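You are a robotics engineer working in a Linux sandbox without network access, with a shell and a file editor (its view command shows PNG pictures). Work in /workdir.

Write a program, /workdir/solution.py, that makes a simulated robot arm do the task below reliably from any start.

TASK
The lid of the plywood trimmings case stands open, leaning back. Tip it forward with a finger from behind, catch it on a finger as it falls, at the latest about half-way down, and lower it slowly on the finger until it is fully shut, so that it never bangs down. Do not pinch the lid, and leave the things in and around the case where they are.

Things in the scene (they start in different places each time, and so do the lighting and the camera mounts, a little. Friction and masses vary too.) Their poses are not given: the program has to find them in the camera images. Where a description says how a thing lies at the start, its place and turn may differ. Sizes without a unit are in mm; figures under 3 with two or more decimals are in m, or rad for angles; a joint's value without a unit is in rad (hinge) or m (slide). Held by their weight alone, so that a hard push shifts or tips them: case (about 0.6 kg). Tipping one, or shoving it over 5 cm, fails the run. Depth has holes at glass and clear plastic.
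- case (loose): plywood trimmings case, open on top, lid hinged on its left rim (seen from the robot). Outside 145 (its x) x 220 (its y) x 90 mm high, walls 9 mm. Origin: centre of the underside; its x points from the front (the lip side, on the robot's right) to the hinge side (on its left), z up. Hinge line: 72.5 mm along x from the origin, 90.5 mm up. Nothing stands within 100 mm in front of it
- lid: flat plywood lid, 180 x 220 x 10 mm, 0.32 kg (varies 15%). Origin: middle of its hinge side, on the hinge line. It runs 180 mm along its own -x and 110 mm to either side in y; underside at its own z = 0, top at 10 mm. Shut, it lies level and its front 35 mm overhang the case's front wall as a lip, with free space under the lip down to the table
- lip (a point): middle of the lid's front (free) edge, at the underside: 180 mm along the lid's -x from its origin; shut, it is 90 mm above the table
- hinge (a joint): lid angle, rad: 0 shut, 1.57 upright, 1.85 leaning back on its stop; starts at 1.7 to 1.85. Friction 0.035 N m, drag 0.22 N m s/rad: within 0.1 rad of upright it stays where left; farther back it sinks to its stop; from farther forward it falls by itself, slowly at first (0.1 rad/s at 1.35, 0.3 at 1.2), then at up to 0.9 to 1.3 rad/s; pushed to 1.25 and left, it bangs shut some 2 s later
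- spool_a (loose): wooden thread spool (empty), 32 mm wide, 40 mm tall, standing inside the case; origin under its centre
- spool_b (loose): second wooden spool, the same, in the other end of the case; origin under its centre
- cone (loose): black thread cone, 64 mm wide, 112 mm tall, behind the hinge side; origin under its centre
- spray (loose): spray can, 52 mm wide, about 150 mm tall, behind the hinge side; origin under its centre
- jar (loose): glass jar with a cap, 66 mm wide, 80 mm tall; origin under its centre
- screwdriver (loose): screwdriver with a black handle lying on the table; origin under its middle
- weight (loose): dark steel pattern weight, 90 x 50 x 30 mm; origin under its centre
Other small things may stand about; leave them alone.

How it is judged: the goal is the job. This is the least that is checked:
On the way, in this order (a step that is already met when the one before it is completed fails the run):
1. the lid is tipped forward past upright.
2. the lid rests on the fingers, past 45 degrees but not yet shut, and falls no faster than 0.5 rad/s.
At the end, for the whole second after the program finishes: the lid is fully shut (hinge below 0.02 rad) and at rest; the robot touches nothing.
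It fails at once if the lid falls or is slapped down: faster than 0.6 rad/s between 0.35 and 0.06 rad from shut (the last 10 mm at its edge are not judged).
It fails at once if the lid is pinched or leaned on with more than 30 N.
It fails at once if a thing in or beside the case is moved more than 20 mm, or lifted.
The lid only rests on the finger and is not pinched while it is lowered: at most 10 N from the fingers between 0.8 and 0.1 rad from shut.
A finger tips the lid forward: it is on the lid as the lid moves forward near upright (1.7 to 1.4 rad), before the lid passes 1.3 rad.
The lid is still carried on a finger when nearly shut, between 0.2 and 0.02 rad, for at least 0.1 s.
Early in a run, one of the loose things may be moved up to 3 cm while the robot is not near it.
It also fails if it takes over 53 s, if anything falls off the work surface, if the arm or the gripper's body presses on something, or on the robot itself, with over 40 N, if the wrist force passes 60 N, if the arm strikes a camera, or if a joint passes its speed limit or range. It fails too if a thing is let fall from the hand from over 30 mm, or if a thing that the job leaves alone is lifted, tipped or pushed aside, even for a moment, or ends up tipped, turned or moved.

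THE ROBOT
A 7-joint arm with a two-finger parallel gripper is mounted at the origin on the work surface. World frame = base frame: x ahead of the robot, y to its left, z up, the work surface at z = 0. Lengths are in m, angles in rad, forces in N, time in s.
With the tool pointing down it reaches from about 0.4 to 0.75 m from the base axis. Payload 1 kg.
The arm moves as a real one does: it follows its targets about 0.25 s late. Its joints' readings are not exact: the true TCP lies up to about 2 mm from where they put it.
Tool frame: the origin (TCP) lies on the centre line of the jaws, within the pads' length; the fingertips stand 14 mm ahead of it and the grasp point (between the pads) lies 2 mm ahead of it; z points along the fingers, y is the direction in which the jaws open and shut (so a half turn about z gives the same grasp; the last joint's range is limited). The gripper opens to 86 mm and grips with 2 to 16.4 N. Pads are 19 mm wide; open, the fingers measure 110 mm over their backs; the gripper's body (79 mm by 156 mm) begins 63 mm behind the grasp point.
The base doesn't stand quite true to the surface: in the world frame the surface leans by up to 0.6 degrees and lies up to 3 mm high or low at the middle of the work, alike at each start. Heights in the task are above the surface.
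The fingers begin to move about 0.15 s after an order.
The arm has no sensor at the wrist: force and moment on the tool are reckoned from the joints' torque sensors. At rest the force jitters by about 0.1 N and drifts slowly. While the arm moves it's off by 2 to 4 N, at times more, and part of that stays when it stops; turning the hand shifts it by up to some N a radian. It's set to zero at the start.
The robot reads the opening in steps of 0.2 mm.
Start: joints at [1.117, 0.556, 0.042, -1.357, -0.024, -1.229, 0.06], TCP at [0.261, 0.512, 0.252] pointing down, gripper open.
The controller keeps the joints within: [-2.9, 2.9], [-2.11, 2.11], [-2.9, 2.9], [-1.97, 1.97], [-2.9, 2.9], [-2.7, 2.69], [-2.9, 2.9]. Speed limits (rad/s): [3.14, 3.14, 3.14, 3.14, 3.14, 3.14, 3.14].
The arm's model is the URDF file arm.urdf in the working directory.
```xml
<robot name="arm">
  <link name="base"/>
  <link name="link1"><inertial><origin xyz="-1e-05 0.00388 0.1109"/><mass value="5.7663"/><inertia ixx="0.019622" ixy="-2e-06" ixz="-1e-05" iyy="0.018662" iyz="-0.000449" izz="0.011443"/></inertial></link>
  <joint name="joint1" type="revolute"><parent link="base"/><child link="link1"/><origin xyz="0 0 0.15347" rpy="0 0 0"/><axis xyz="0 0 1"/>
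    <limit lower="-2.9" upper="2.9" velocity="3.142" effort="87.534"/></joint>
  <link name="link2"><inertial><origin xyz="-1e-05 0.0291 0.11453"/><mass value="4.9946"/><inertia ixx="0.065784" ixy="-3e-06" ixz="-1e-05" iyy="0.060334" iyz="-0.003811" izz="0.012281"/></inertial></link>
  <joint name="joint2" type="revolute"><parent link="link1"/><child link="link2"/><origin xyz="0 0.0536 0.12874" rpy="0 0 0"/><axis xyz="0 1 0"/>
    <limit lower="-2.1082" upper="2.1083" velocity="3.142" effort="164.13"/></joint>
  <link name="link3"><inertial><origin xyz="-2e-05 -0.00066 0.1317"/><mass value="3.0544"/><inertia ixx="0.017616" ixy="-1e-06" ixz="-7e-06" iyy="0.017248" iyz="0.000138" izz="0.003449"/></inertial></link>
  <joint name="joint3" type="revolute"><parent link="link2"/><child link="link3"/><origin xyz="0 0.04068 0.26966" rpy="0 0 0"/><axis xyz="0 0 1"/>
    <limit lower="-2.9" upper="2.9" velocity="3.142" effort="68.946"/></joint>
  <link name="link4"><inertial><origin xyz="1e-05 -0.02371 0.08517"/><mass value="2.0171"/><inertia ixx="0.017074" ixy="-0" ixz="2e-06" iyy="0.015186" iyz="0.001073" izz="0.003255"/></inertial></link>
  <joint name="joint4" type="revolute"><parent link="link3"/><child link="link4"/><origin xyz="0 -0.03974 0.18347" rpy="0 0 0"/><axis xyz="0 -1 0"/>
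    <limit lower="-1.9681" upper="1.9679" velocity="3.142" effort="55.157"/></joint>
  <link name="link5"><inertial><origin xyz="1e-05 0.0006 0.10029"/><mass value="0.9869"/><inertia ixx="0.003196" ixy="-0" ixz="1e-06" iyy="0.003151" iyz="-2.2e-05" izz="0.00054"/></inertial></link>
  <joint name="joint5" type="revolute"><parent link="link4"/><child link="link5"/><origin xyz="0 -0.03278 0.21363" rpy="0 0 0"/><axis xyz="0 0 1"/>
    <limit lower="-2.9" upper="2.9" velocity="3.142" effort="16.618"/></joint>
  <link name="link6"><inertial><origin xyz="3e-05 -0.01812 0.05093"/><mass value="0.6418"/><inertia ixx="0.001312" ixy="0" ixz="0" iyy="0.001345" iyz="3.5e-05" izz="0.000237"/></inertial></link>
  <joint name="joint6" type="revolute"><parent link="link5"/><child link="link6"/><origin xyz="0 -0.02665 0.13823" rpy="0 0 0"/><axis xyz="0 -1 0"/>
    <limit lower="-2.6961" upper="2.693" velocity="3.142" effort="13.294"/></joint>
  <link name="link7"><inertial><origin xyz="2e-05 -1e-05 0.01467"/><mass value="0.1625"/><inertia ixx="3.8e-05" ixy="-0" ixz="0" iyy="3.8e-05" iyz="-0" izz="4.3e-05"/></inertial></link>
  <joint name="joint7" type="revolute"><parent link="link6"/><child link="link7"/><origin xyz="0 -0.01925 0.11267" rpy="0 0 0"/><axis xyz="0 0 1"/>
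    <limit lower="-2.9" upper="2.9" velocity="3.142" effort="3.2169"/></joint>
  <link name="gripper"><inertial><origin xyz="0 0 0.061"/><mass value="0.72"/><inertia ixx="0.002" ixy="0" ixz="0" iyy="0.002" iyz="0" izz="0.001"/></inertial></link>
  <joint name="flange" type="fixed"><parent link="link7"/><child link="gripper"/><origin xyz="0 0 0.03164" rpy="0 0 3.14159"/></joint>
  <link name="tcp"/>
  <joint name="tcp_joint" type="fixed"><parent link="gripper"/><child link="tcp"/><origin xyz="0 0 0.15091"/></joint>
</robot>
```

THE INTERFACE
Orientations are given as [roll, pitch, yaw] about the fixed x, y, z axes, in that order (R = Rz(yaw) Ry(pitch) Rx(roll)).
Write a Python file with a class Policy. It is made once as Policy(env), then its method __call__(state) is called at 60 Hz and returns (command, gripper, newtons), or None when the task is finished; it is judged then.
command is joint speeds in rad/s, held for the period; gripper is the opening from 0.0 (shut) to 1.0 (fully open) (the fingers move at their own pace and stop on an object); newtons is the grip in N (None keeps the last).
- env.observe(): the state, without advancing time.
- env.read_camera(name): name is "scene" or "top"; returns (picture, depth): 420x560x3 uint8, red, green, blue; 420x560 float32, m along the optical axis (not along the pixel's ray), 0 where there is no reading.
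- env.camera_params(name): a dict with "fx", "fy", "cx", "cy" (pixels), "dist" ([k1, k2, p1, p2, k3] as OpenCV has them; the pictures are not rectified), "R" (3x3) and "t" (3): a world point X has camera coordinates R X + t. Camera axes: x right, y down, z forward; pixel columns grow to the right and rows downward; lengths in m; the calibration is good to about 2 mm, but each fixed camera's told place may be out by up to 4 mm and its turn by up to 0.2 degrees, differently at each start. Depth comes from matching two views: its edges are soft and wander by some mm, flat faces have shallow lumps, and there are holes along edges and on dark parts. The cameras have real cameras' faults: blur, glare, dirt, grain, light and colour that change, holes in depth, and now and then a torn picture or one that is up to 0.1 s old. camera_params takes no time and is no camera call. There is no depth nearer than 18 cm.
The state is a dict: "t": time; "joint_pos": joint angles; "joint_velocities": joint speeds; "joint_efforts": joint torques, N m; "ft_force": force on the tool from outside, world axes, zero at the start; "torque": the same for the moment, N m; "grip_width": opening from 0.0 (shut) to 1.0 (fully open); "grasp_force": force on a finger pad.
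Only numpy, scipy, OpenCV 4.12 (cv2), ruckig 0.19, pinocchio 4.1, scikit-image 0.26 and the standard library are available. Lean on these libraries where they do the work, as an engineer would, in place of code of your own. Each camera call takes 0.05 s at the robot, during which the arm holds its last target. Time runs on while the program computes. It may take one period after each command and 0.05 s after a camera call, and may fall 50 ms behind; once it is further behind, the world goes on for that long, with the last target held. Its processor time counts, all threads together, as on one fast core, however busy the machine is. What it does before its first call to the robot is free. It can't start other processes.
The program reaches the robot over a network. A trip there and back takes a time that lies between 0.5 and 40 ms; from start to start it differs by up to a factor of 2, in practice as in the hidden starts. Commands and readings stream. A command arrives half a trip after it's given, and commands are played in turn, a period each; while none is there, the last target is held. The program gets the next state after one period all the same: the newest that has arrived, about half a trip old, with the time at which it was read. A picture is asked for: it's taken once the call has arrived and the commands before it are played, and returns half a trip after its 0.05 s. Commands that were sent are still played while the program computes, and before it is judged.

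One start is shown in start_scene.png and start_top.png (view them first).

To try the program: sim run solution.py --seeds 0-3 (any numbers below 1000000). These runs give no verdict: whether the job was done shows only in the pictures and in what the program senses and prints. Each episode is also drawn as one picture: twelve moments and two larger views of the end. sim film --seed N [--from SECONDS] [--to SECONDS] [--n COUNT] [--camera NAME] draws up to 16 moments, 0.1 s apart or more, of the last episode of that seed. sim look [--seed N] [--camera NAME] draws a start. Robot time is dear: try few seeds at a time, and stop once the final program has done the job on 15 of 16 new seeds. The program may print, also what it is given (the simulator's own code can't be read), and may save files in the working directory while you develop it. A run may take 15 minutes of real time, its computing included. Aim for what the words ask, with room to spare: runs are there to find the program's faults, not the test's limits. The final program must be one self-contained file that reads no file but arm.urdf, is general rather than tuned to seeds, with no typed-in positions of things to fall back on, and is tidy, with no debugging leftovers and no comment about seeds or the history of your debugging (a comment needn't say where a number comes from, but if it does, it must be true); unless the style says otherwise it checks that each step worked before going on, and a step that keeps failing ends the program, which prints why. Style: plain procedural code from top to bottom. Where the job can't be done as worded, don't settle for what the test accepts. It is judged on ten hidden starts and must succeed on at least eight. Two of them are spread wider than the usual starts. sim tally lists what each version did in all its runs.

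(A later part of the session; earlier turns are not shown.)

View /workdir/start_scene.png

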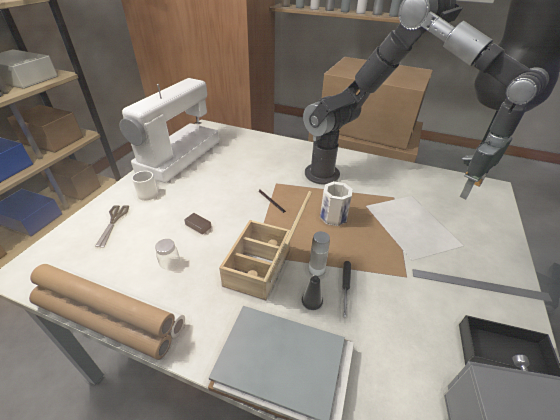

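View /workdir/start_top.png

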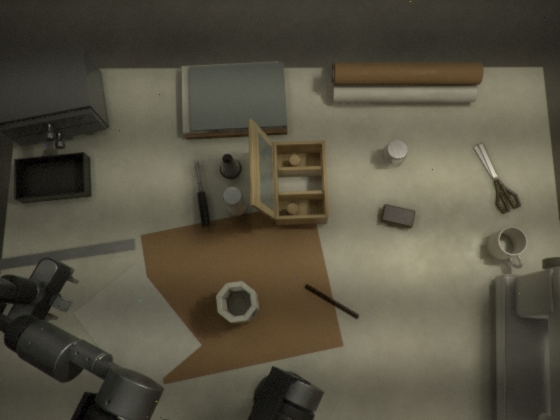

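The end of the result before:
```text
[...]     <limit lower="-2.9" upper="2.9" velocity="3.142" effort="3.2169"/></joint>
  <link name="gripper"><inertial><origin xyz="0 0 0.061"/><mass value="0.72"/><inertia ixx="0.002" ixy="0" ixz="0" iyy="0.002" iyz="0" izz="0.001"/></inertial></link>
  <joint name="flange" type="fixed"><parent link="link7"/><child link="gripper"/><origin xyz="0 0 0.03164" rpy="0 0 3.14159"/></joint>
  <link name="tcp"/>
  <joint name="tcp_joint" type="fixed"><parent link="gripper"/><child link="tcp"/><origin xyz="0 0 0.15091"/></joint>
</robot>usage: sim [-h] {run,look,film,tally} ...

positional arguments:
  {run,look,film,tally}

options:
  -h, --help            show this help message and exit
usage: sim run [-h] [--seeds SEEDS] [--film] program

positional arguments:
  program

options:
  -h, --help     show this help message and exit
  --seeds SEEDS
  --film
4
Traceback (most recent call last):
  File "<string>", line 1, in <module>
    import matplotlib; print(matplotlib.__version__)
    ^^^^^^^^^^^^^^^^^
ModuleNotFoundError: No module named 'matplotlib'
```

```bash
cd /workdir; sim look --help; sim film --help; for s in 1 2 3; do sim look --seed $s; done; ls pics
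mkdir -p data; cat > grab.py <<'E'
import numpy as np, pickle, os, time
class Policy:
    def __init__(s, env):
        s.env=env
    def __call__(s, st):
        d={'st':st}
        for c in ('scene','top'):
            d[c]=[s.env.read_camera(c) for _ in range(3)]
            d[c+'_p']=s.env.camera_params(c)
        import hashlib
        n=len(os.listdir('/workdir/data'))
        pickle.dump(d,open('/workdir/data/g_%d.pkl'%(time.time_ns()),'wb'))
        print(st, d['scene_p'], d['top_p'])
        return None
E
sim run grab.py --seeds 0-1; ls data pics
```

```text
usage: sim look [-h] [--seed SEED] [--camera CAMERA]

options:
  -h, --help       show this help message and exit
  --seed SEED
  --camera CAMERA
usage: sim film [-h] [--seed SEED] [--from START] [--to STOP] [--n N]
                [--camera CAMERA]

options:
  -h, --help       show this help message and exit
  --seed SEED
  --from START
  --to STOP
  --n N
  --camera CAMERA
picture: /workdir/pics/look_1.png
picture: /workdir/pics/look_2.png
picture: /workdir/pics/look_3.png
look_1.png
look_2.png
look_3.png
seed 0: ran (1.63 s)
  peaks (forces smoothed over 0.04 s; joint_speed as a share of its limit): {'wrist_N': 0.13, 'joint_speed': 0.0}
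  printed:
    {'t': 0.0, 'joint_pos': array([ 1.11656078,  0.55587229,  0.04355667, -1.3571435 , -0.02159183,
           -1.22937518,  0.060312  ]), 'joint_velocities': array([-0.00784876, -0.00162489, -0.00555235,  0.00146202, -0.00051012,
            0.0041555 ,  0.00067317]), 'joint_efforts': array([-1.74575436e-01, -3.99938423e+01, -1.72516119e+00,  1.25836961e+01,
           -6.41121212e-01, -6.55977772e-03,  5.78497852e-02]), 'ft_force': array([0., 0., 0.]), 'torque': array([-0.00434536, -0.00281074, -0.00653611]), 'grasp_force': 0.0, 'grip_width': 0.9990998363338788} {'fx': 321.71999999999997, 'fy': 321.71999999999997, 'cx': 279.5, 'cy': 209.5, 'dist': array([0., 0., 0., 0., 0.]), 'R': array([[-0.35245918,  0.93581914,  0.00388065],
           [ 0.61246204,  0.23380402, -0.75513305],
           [-0.70757528, -0.26377683, -0.65556008]]), 't': array([ 0.17654174, -0.15874519,  1.43356823])} {'fx': 537.7166666666667, 'fy': 537.7166666666667, 'cx': 285.21666666666664, 'cy': 222.56666666666666, 'dist': array([-0.0057,  0.    ,  0.    ,  0.    ,  0.    ]), 'R': array([[-1.98586051e-02, -9.99802313e-01,  9.85573438e-04],
           [-9.74146354e-01,  1.91271097e-02, -2.25106719e-01],
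           [ 2.25043367e-01, -5.43039821e-03, -9.74333615e-01]]), 't': array([-0.02039478,  0.50364469,  1.42719075])}
seed 1: ran (1.62 s)
  peaks (forces smoothed over 0.04 s; joint_speed as a share of its limit): {'wrist_N': 0.13, 'joint_speed': 0.0}
  printed:
    {'t': 0.0, 'joint_pos': array([ 1.11656791,  0.55587883,  0.04354673, -1.3571506 , -0.02158981,
           -1.22935632,  0.0602979 ]), 'joint_velocities': array([-0.00745407, -0.00062249, -0.00040272,  0.00379704, -0.00017131,
            0.0021067 ,  0.00144646]), 'joint_efforts': array([-1.66174976e-01, -3.99313349e+01, -1.69511160e+00,  1.26581041e+01,
           -5.85440410e-01,  1.74474447e-02,  5.68710874e-02]), 'ft_force': array([0., 0., 0.]), 'torque': array([ 0.0064499 , -0.01475707,  0.00436603]), 'grasp_force': 0.0, 'grip_width': 0.9990998363338788} {'fx': 321.71999999999997, 'fy': 321.71999999999997, 'cx': 279.5, 'cy': 209.5, 'dist': array([0., 0., 0., 0., 0.]), 'R': array([[-0.31463161,  0.94920367,  0.00439842],
           [ 0.60740327,  0.20489188, -0.76751585],
           [-0.72943007, -0.23881313, -0.64101487]]), 't': array([ 0.15010153, -0.15996412,  1.41380882])} {'fx': 537.7166666666667, 'fy': 537.7166666666667, 'cx': 285.21666666666664, 'cy': 222.56666666666666, 'dist': array([-0.0057,  0.    ,  0.    ,  0.    ,  0.    ]), 'R': array([[-0.03554544, -0.99935307, -0.00547373],
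           [-0.97230674,  0.03584838, -0.23094261],
           [ 0.23098944, -0.00288681, -0.97295198]]), 't': array([0.00145446, 0.50278506, 1.44968834])}
2 run
data:
g_1799218892714266652.pkl
g_1799218894265012599.pkl

pics:
look_1.png
look_2.png
look_3.png
```

View /workdir/pics/look_1.png

View /workdir/pics/look_2.png

```bash
cd /workdir; sed -i '/print(st/d' grab.py; sim run grab.py --seeds 2-15 | grep -c ran; i=0; for f in $(ls data/g_*); do mv $f data/s$i.pkl; i=$((i+1)); done; ls data
cat > v1.py <<'E'
import pickle,cv2,numpy as np
rows=[]
for i in range(16):
    d=pickle.load(open(f'data/s{i}.pkl','rb'))
    rows.append(cv2.resize(d['top'][0][0][60:300,150:420,::-1],None,fx=1.5,fy=1.5))
cv2.imwrite('pics/a.png',np.vstack([np.hstack(rows[i*4:i*4+4]) for i in range(4)]))
rows=[]
for i in range(16):
    d=pickle.load(open(f'data/s{i}.pkl','rb'))
    rows.append(cv2.resize(d['scene'][0][0][140:340,160:400,::-1],None,fx=1.7,fy=1.7))
cv2.imwrite('pics/b.png',np.vstack([np.hstack(rows[i*4:i*4+4]) for i in range(4)]))
E
python v1.py
```

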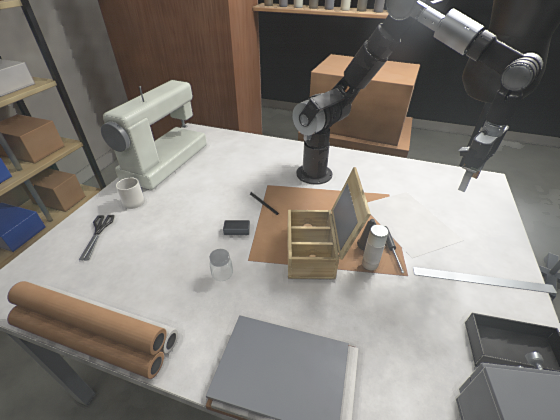

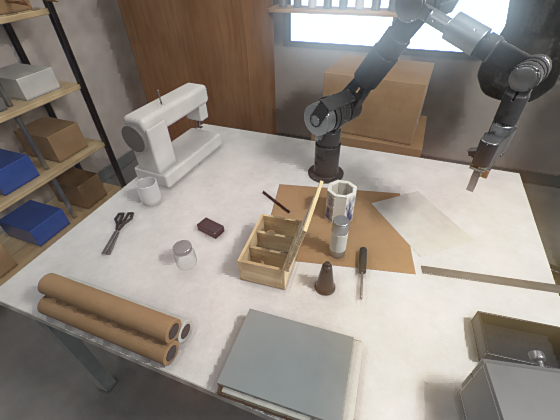

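```text
14
s0.pkl
s1.pkl
s10.pkl
s11.pkl
s12.pkl
s13.pkl
s14.pkl
s15.pkl
s2.pkl
s3.pkl
s4.pkl
s5.pkl
s6.pkl
s7.pkl
s8.pkl
s9.pkl
```

View /workdir/pics/a.png

View /workdir/pics/b.png

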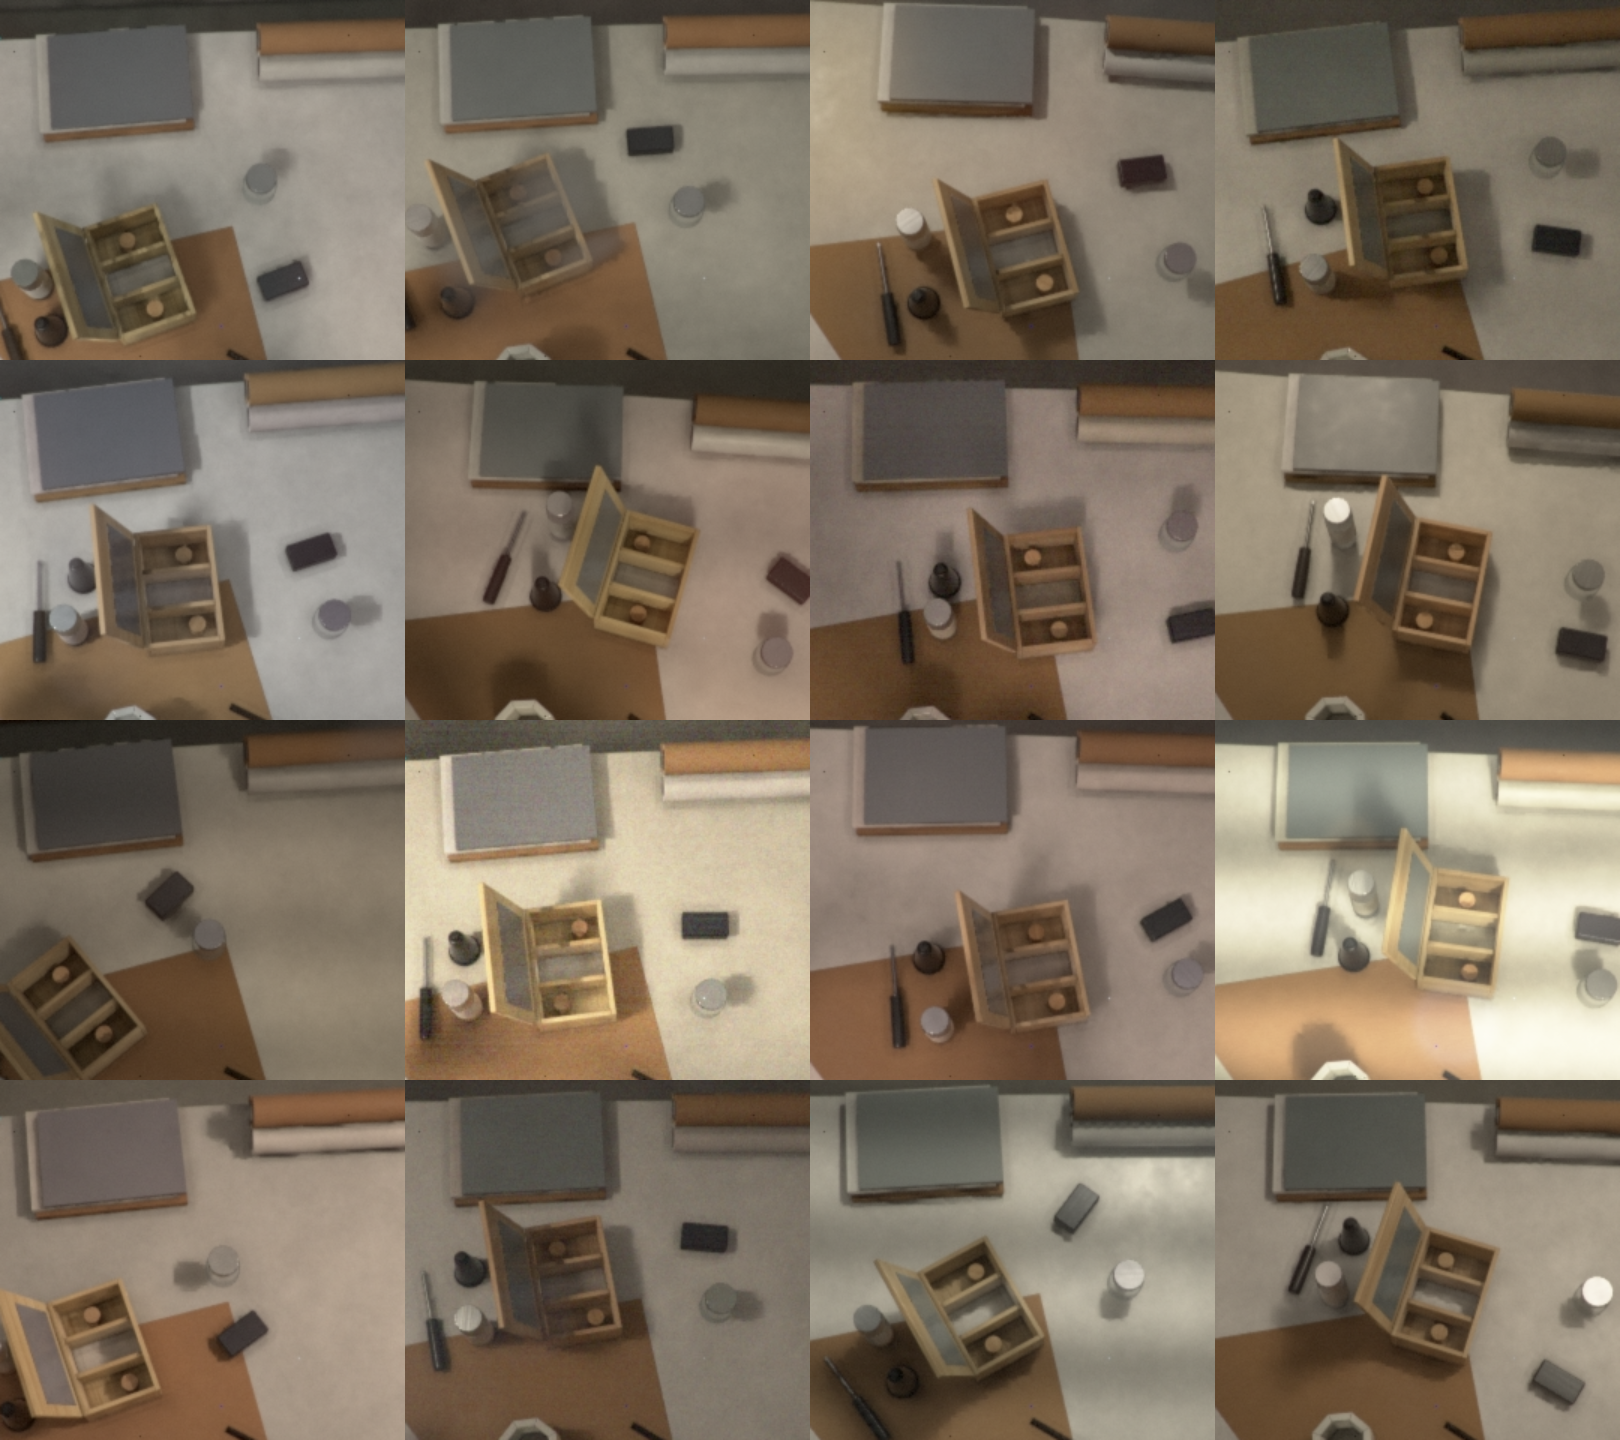

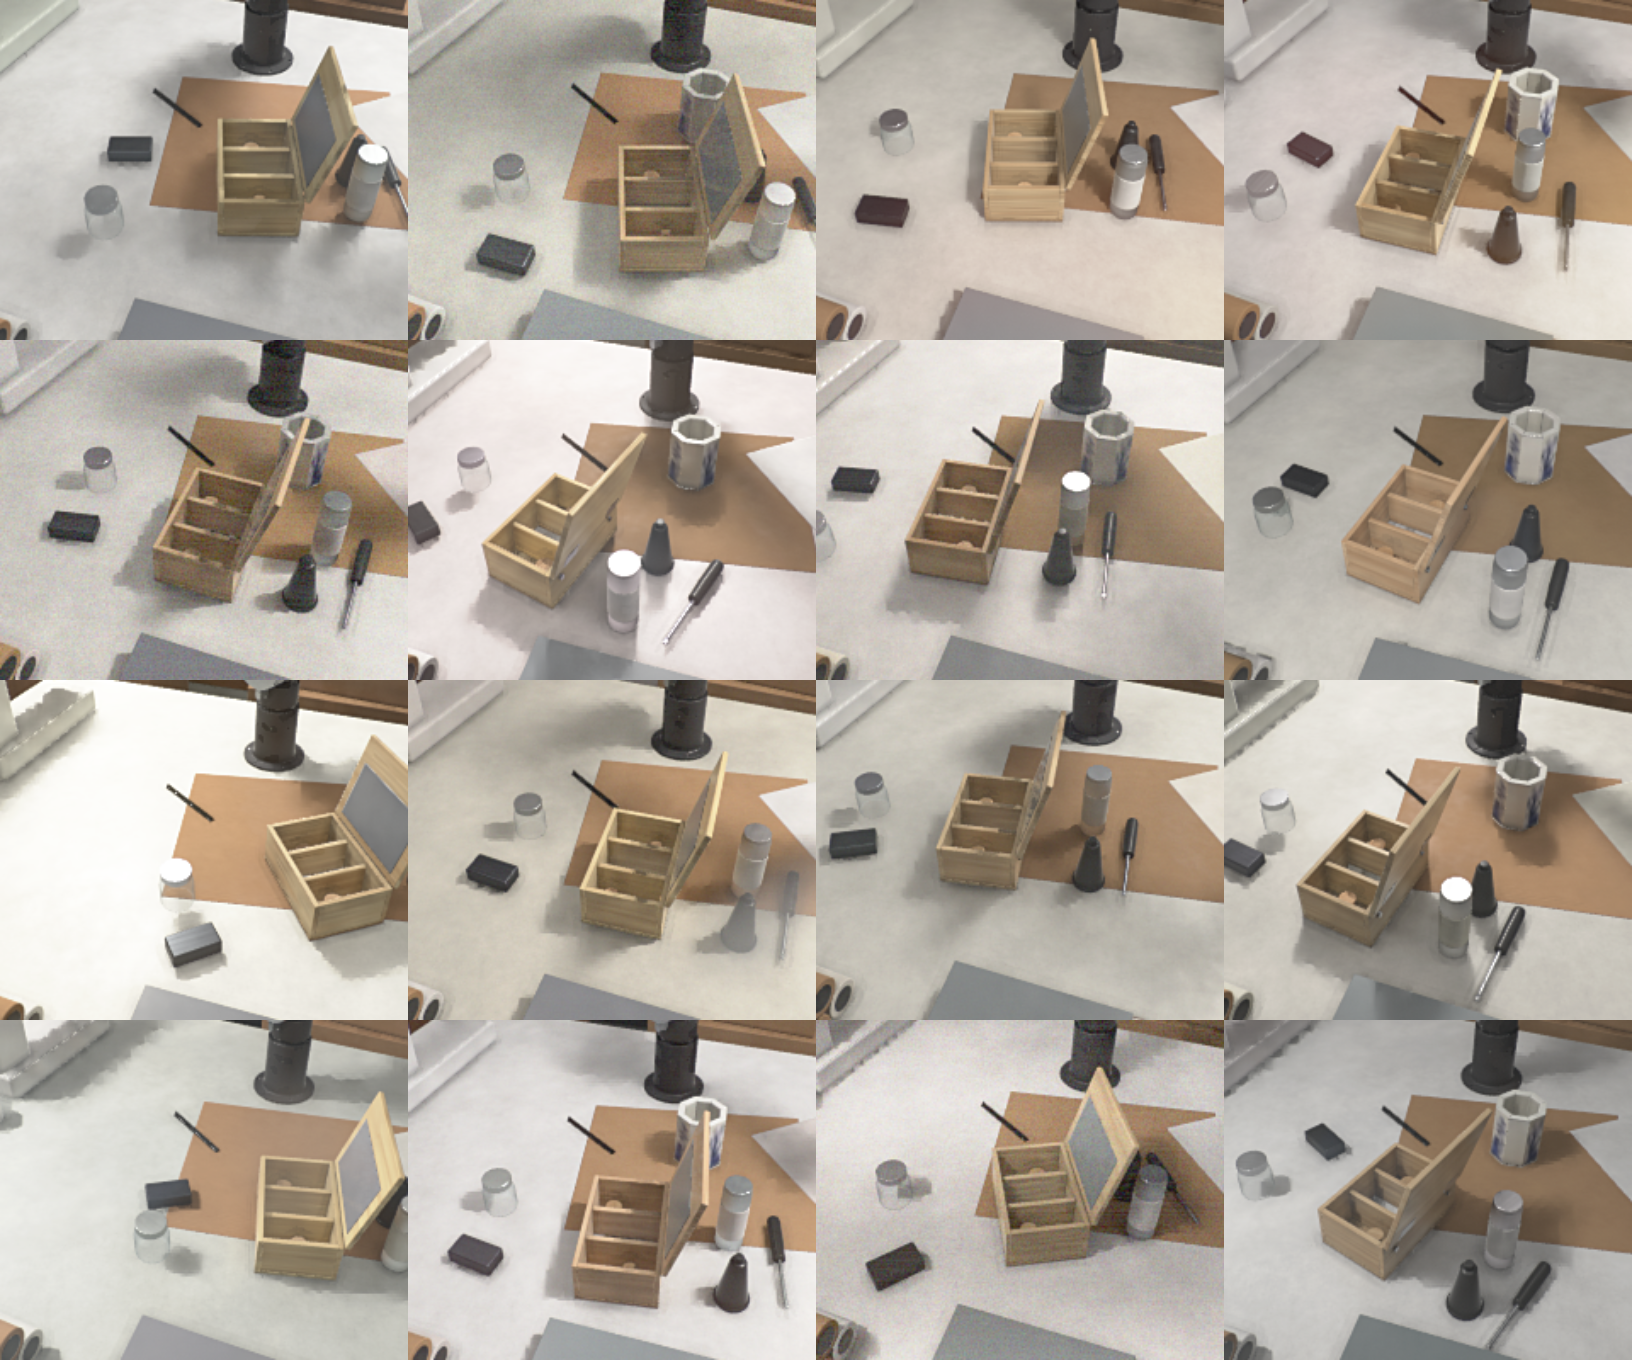

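```bash
cd /workdir; cat > v2.py <<'E'
import pickle,cv2,numpy as np
def cloud(dep,p):
    v,u=np.mgrid[:420,:560]
    K=np.array([[p['fx'],0,p['cx']],[0,p['fy'],p['cy']],[0,0,1]])
    n=cv2.undistortPoints(np.stack([u,v],-1).reshape(-1,1,2).astype(float),K,p['dist']).reshape(420,560,2)
    X=np.dstack([n,np.ones((420,560))])*dep[...,None]
    return (X-p['t'])@p['R']
if __name__=='__main__':
  out=[]
  for i in (0,5,8):
    d=pickle.load(open(f'data/s{i}.pkl','rb'));r=[]
    for c in('top','scene'):
        p=d[c+'_p'];print(c,-p['R'].T@p['t'])
        dep=d[c][0][1];X=cloud(dep,p)
        im=cv2.applyColorMap(np.clip((X[...,2]+.02)/.35*255,0,255).astype(np.uint8),cv2.COLORMAP_TURBO);im[dep==0]=0
        r.append(im)
        m=(dep>0)&(d[c][1][1]>0);print(np.median(abs(dep-d[c][1][1])[m]))
    r.append(d['top'][0][0][...,::-1])
    out.append(np.hstack(r))
  cv2.imwrite('pics/a.png',np.vstack(out))
  d=pickle.load(open(f'data/s2.pkl','rb'))
  cv2.imwrite('pics/b.png',np.hstack([cv2.resize(d['scene'][0][0][100:220,430:550,::-1],None,fx=6,fy=6,interpolation=cv2.INTER_CUBIC),cv2.resize(d['top'][0][0][230:350,0:120,::-1],None,fx=6,fy=6,interpolation=cv2.INTER_CUBIC)]))
E
python v2.py
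```

View /workdir/pics/a.png

View /workdir/pics/b.png

```text
top [ 0.15405031 -0.01238553  1.5265996 ]
0.0042495728
scene [1.17566407 0.22793454 0.78283728]
0.0031609833
top [ 0.15470455 -0.0251847   1.5309013 ]
0.0042743683
scene [1.19008824 0.26434705 0.80596537]
0.003465414
top [ 0.18499756 -0.00233292  1.52070694]
0.004088402
scene [1.20588859 0.24794797 0.78115396]
0.0032721758
```

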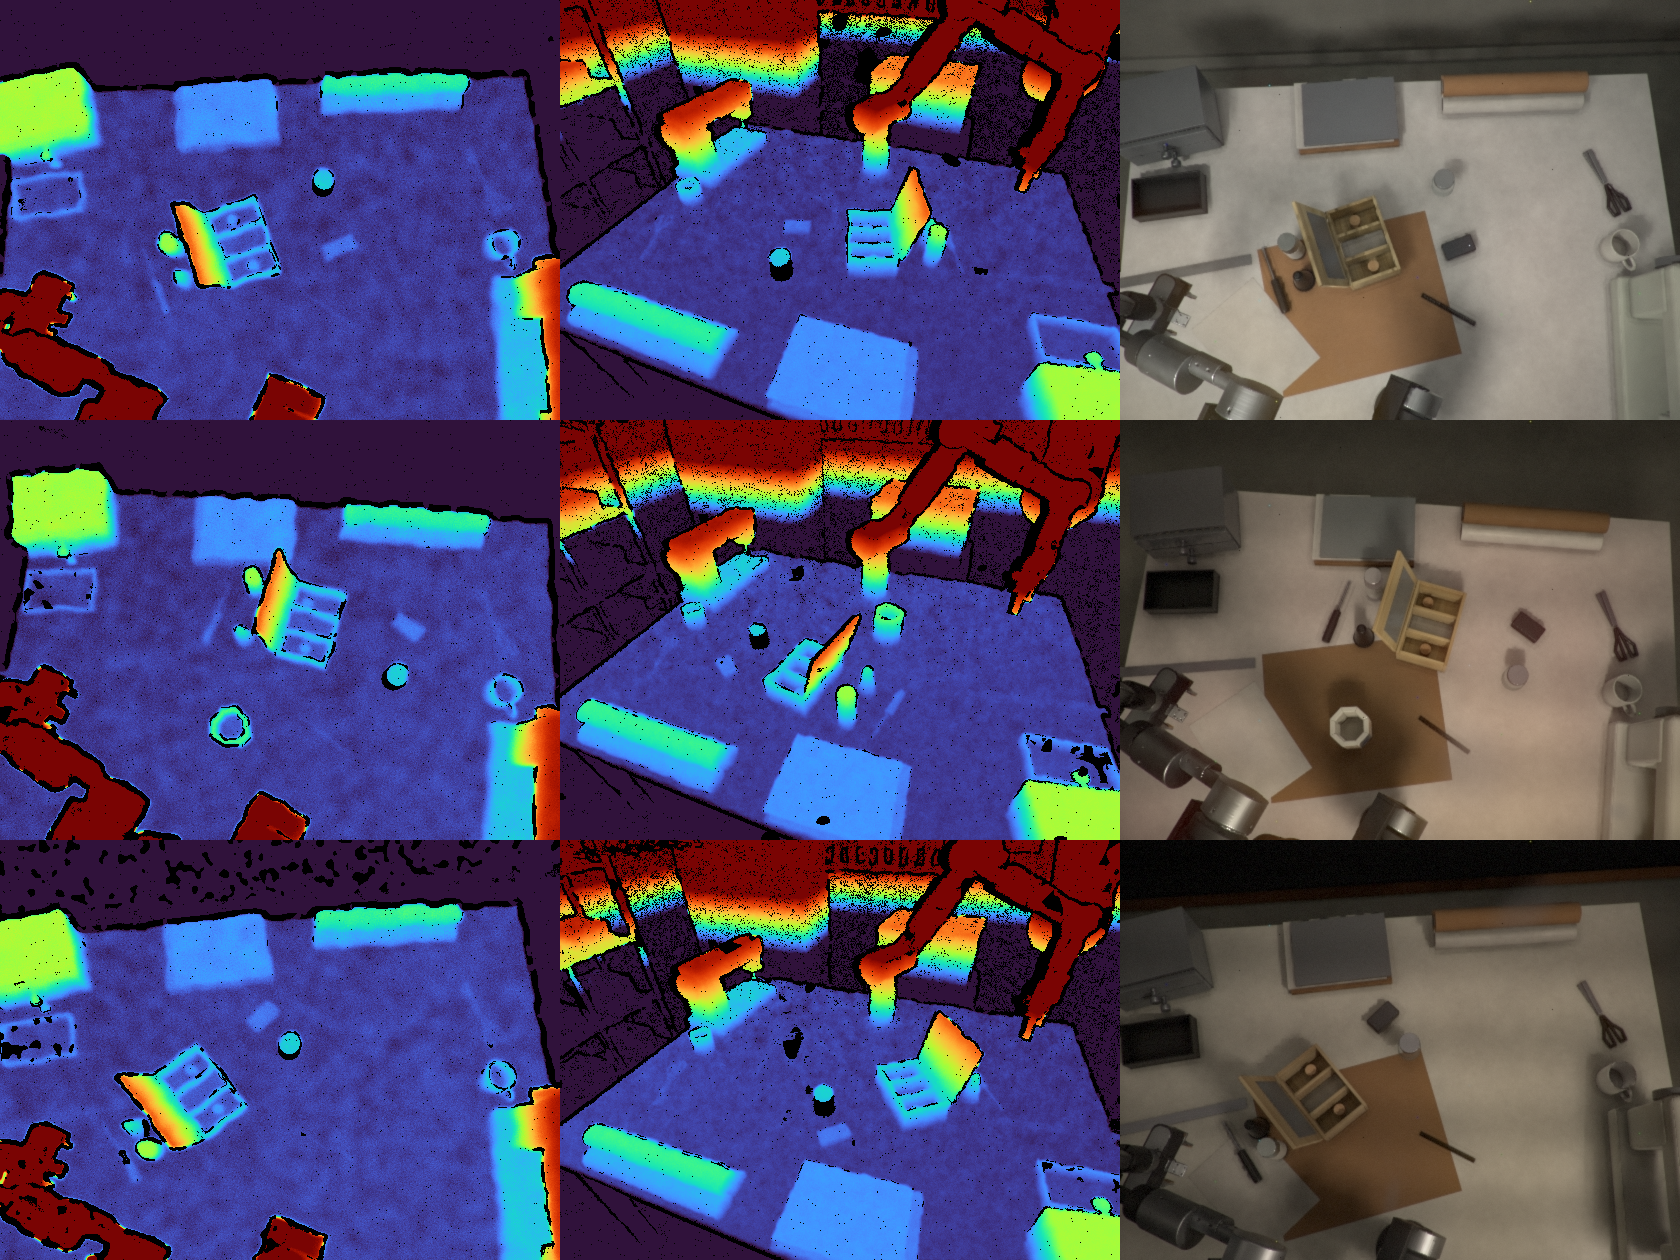

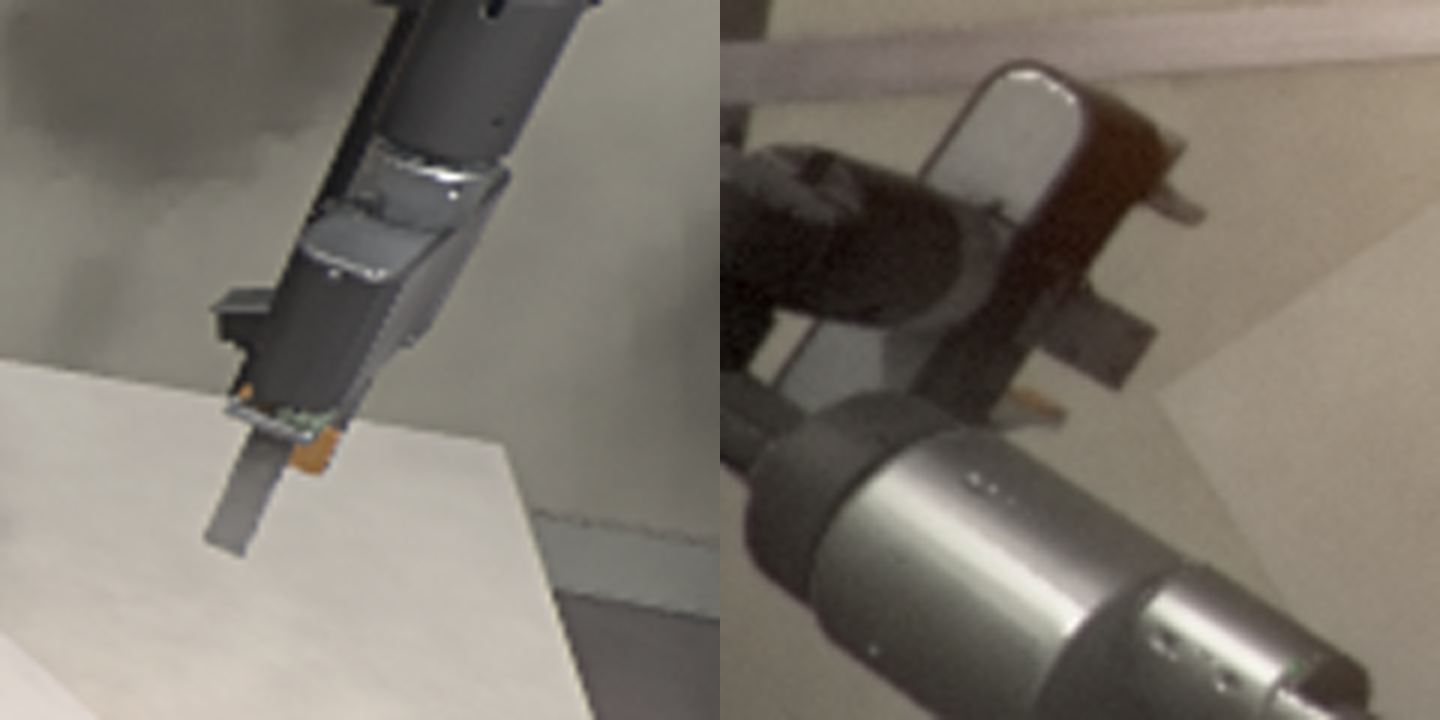

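```bash
cd /workdir; cat > v3.py <<'E'
import pickle,cv2,numpy as np,warnings
from v2 import cloud
from scipy.optimize import least_squares
from scipy import ndimage
warnings.simplefilter('ignore')
def Rz(a): return np.array([[np.cos(a),-np.sin(a),0],[np.sin(a),np.cos(a),0],[0,0,1]])
def get(d,c):
    p=d[c+'_p'];D=np.array([x[1] for x in d[c]]);D[D==0]=np.nan
    X=cloud(np.nanmedian(D,0),p).reshape(-1,3)
    X=X[(X[:,0]>.25)&(X[:,0]<.85)&(abs(X[:,1])<.42)&(X[:,2]<.3)]
    A=np.c_[X[:,:2]-[.55,0],np.ones(len(X))];k=np.zeros(3)
    for tol in(.02,.01,.006,.006):
        m=abs(X[:,2]-A@k)<tol;k=np.linalg.lstsq(A[m],X[m,2],rcond=None)[0]
    X[:,2]-=A@k
    return X,-p['R'].T@p['t'],k
def lidc(X,x):
    P=(X-[x[0],x[1],.0905])@Rz(x[2]);c,s=np.cos(x[3]),np.sin(x[3])
    return np.stack([-P[...,0]*c+P[...,2]*s,P[...,1],P[...,0]*s+P[...,2]*c],-1)
def fit(views,x):
    for tol in(.03,.015,.012):
        S=[];off=[]
        for X,cam,k in views:
            L=lidc(X,x);m=(L[:,0]>.02)&(L[:,0]<.165)&(abs(L[:,1])<.095)&(abs(L[:,2]-.005)<tol)
            C=lidc(cam,x);S.append(X[m]);off.append(np.full(m.sum(),.01*(C[2]>0)))
        S=np.vstack(S);off=np.concatenate(off)
        n=np.array([np.cos(x[2]),np.sin(x[2])])
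        f=lambda a:np.r_[x[:2]+a[0]*n,a[1:]]
        r=least_squares(lambda a:lidc(S,f(a))[:,2]-off,[0,x[2],x[3]],loss='soft_l1',f_scale=.003);x=f(r.x)
    return x,len(S),np.std(r.fun),C[2]/np.linalg.norm(C)
def draw(im,p,x,k,col,S):
    h=np.array([x[0],x[1],.0905+k[2]+k[0]*(x[0]-.55)+k[1]*x[1]]);R=Rz(x[2]);c,s=np.cos(x[3]),np.sin(x[3])
    for poly in ([[0,-.11,0],[0,.11,0],[-.145,.11,0],[-.145,-.11,0]],[[0,-.11,0],[0,.11,0],[-.18*c,.11,.18*s],[-.18*c,-.11,.18*s]]):
        W=np.array(poly)@R.T+h;C=W@p['R'].T+p['t'];uv=C[:,:2]/C[:,2:]*p['fx']+[p['cx'],p['cy']]
        cv2.polylines(im,[((uv+.5)*S-.5).round().astype(np.int32)],True,col,1)
    return uv.mean(0)
tiles={'top':[],'scene':[]}
for i in range(16):
    d=pickle.load(open(f'data/s{i}.pkl','rb'));V=[get(d,c) for c in('top','scene')]
    X=V[0][0];T=X[(X[:,2]>.2)&(X[:,1]<.38)&(X[:,0]>.33)];c=np.median(T,0);T=T[np.linalg.norm(T-c,axis=1)<.15];c=T.mean(0)
    u=np.linalg.svd(T[:,:2]-c[:2],full_matrices=False)[2][1];u*=np.sign(u[1])
    x=np.r_[c[:2]-.03*u,np.arctan2(u[1],u[0]),1.78]
    xb=fit(V,x)[0];a=fit(V[:1],xb);b=fit(V[1:],xb);n=np.array([np.cos(xb[2]),np.sin(xb[2])])
    print(i,xb.round(3),'top-scene: %5.1fmm yaw %6.3f th %6.3f'%(1e3*(a[0]-b[0])[:2]@n,*(a[0]-b[0])[2:]),a[1],b[1],np.round([a[2]*1e3,b[2]*1e3,a[3],b[3]],2),(V[0][2]*1e3).round(1),(V[1][2]*1e3).round(1))
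    for j,cn in enumerate(('top','scene')):
        im=cv2.resize(d[cn][0][0][...,::-1],None,fx=3,fy=3,interpolation=cv2.INTER_CUBIC)
        uv=draw(im,d[cn+'_p'],(a,b)[j][0],V[j][2],(0,255,0),3)*3
        tiles[cn].append(cv2.getRectSubPix(im,(420,380),(uv[0]+(70 if j==0 else -40),uv[1]+30)))
for cn,f in(('top','a'),('scene','b')):
    r=tiles[cn];cv2.imwrite(f'pics/{f}.png',np.vstack([np.hstack(r[i*4:i*4+4]) for i in range(4)]))
E
python v3.py
```

View /workdir/pics/a.png

View /workdir/pics/b.png

```text
0 [0.438 0.167 1.856 1.884] top-scene:   7.4mm yaw  0.015 th  0.001 1545 1248 [ 3.09  2.16 -0.34 -0.35] [-5.5  0.5 -1.4] [-2.3 -0.9 -2.4]
1 [0.519 0.173 1.923 1.858] top-scene:   2.2mm yaw -0.015 th -0.007 1493 1466 [ 3.37  2.45 -0.31 -0.37] [-3.8 -1.5  2.4] [-6.3 -0.3  6.5]
2 [0.452 0.045 1.916 1.863] top-scene:  -2.1mm yaw -0.002 th -0.000 1203 824 [ 3.18  2.23 -0.26 -0.26] [-2.7 -4.3 -3.3] [-1.9 -4.4  1.5]
3 [0.541 0.031 1.624 1.879] top-scene:  -3.9mm yaw -0.045 th  0.005 1328 192 [ 3.63  4.51 -0.3  -0.06] [ 0.3 -1.8  1.8] [-2.7  0.4 -2.8]
4 [0.521 0.085 1.616 1.868] top-scene:   1.6mm yaw  0.011 th -0.002 1516 353 [ 3.21  3.25 -0.33 -0.09] [-3.5 -1.4 -0.7] [-4.7 -4.   2.2]
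5 [ 0.575 -0.009  1.366  1.864] top-scene:  -3.9mm yaw  0.017 th  0.020 1485 662 [ 2.85  1.62 -0.34  0.19] [-6.4 -5.  -0.7] [-5.5 -1.7  1.1]
6 [ 0.519 -0.031  1.707  1.887] top-scene:  -4.6mm yaw -0.034 th  0.025 1224 154 [ 3.73  4.61 -0.27 -0.05] [-4.6 -6.7 -4.9] [-2.  -3.3  2.8]
7 [0.551 0.025 1.463 1.877] top-scene:  -5.4mm yaw  0.007 th  0.025 1540 259 [ 3.5   1.04 -0.35  0.07] [-1.6 -1.7  1.4] [-5.5 -2.3  2.5]
8 [0.42  0.27  2.199 1.877] top-scene:  -0.7mm yaw  0.003 th  0.012 1567 2148 [ 3.5   2.41 -0.35 -0.63] [-2.9 -3.1  1.7] [-1.4 -5.2  0.8]
9 [0.505 0.118 1.669 1.874] top-scene:  -2.4mm yaw -0.015 th  0.024 1626 562 [ 3.87  3.81 -0.36 -0.14] [-3.4 -2.9  0.1] [-1.9  0.4  1.3]
10 [ 0.462 -0.013  1.761  1.859] top-scene:  -2.3mm yaw -0.029 th -0.005 1214 314 [ 3.96  3.79 -0.25 -0.1 ] [-3.7 -1.9  1.3] [-0.1 -2.8 -1.4]
11 [ 0.568 -0.019  1.472  1.856] top-scene:   0.4mm yaw -0.011 th  0.011 1355 449 [ 4.07  1.12 -0.3   0.13] [-5.5 -3.2 -0.8] [-4.8 -3.8 -2.3]
12 [0.441 0.223 1.85  1.859] top-scene:   0.5mm yaw  0.005 th  0.016 1747 1290 [ 3.14  1.96 -0.38 -0.35] [-1.2 -0.  -3.9] [ 0.5 -4.8 -0.5]
13 [0.561 0.117 1.755 1.871] top-scene:  -1.0mm yaw -0.017 th  0.023 1537 820 [ 3.07  2.37 -0.34 -0.21] [-0.3 -3.  11.9] [-0.7 -4.   0.5]
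14 [0.483 0.096 2.061 1.862] top-scene:   3.7mm yaw -0.002 th  0.004 1200 1391 [ 3.25  2.03 -0.25 -0.4 ] [-1.9 -4.7 -5.8] [-2.6 -0.4 -1.4]
15 [0.561 0.014 1.285 1.884] top-scene:  -1.3mm yaw  0.004 th  0.042 1635 627 [ 3.12  1.09 -0.39  0.17] [-6.  -0.4 -1.4] [-2.1 -0.3 -2.1]
```

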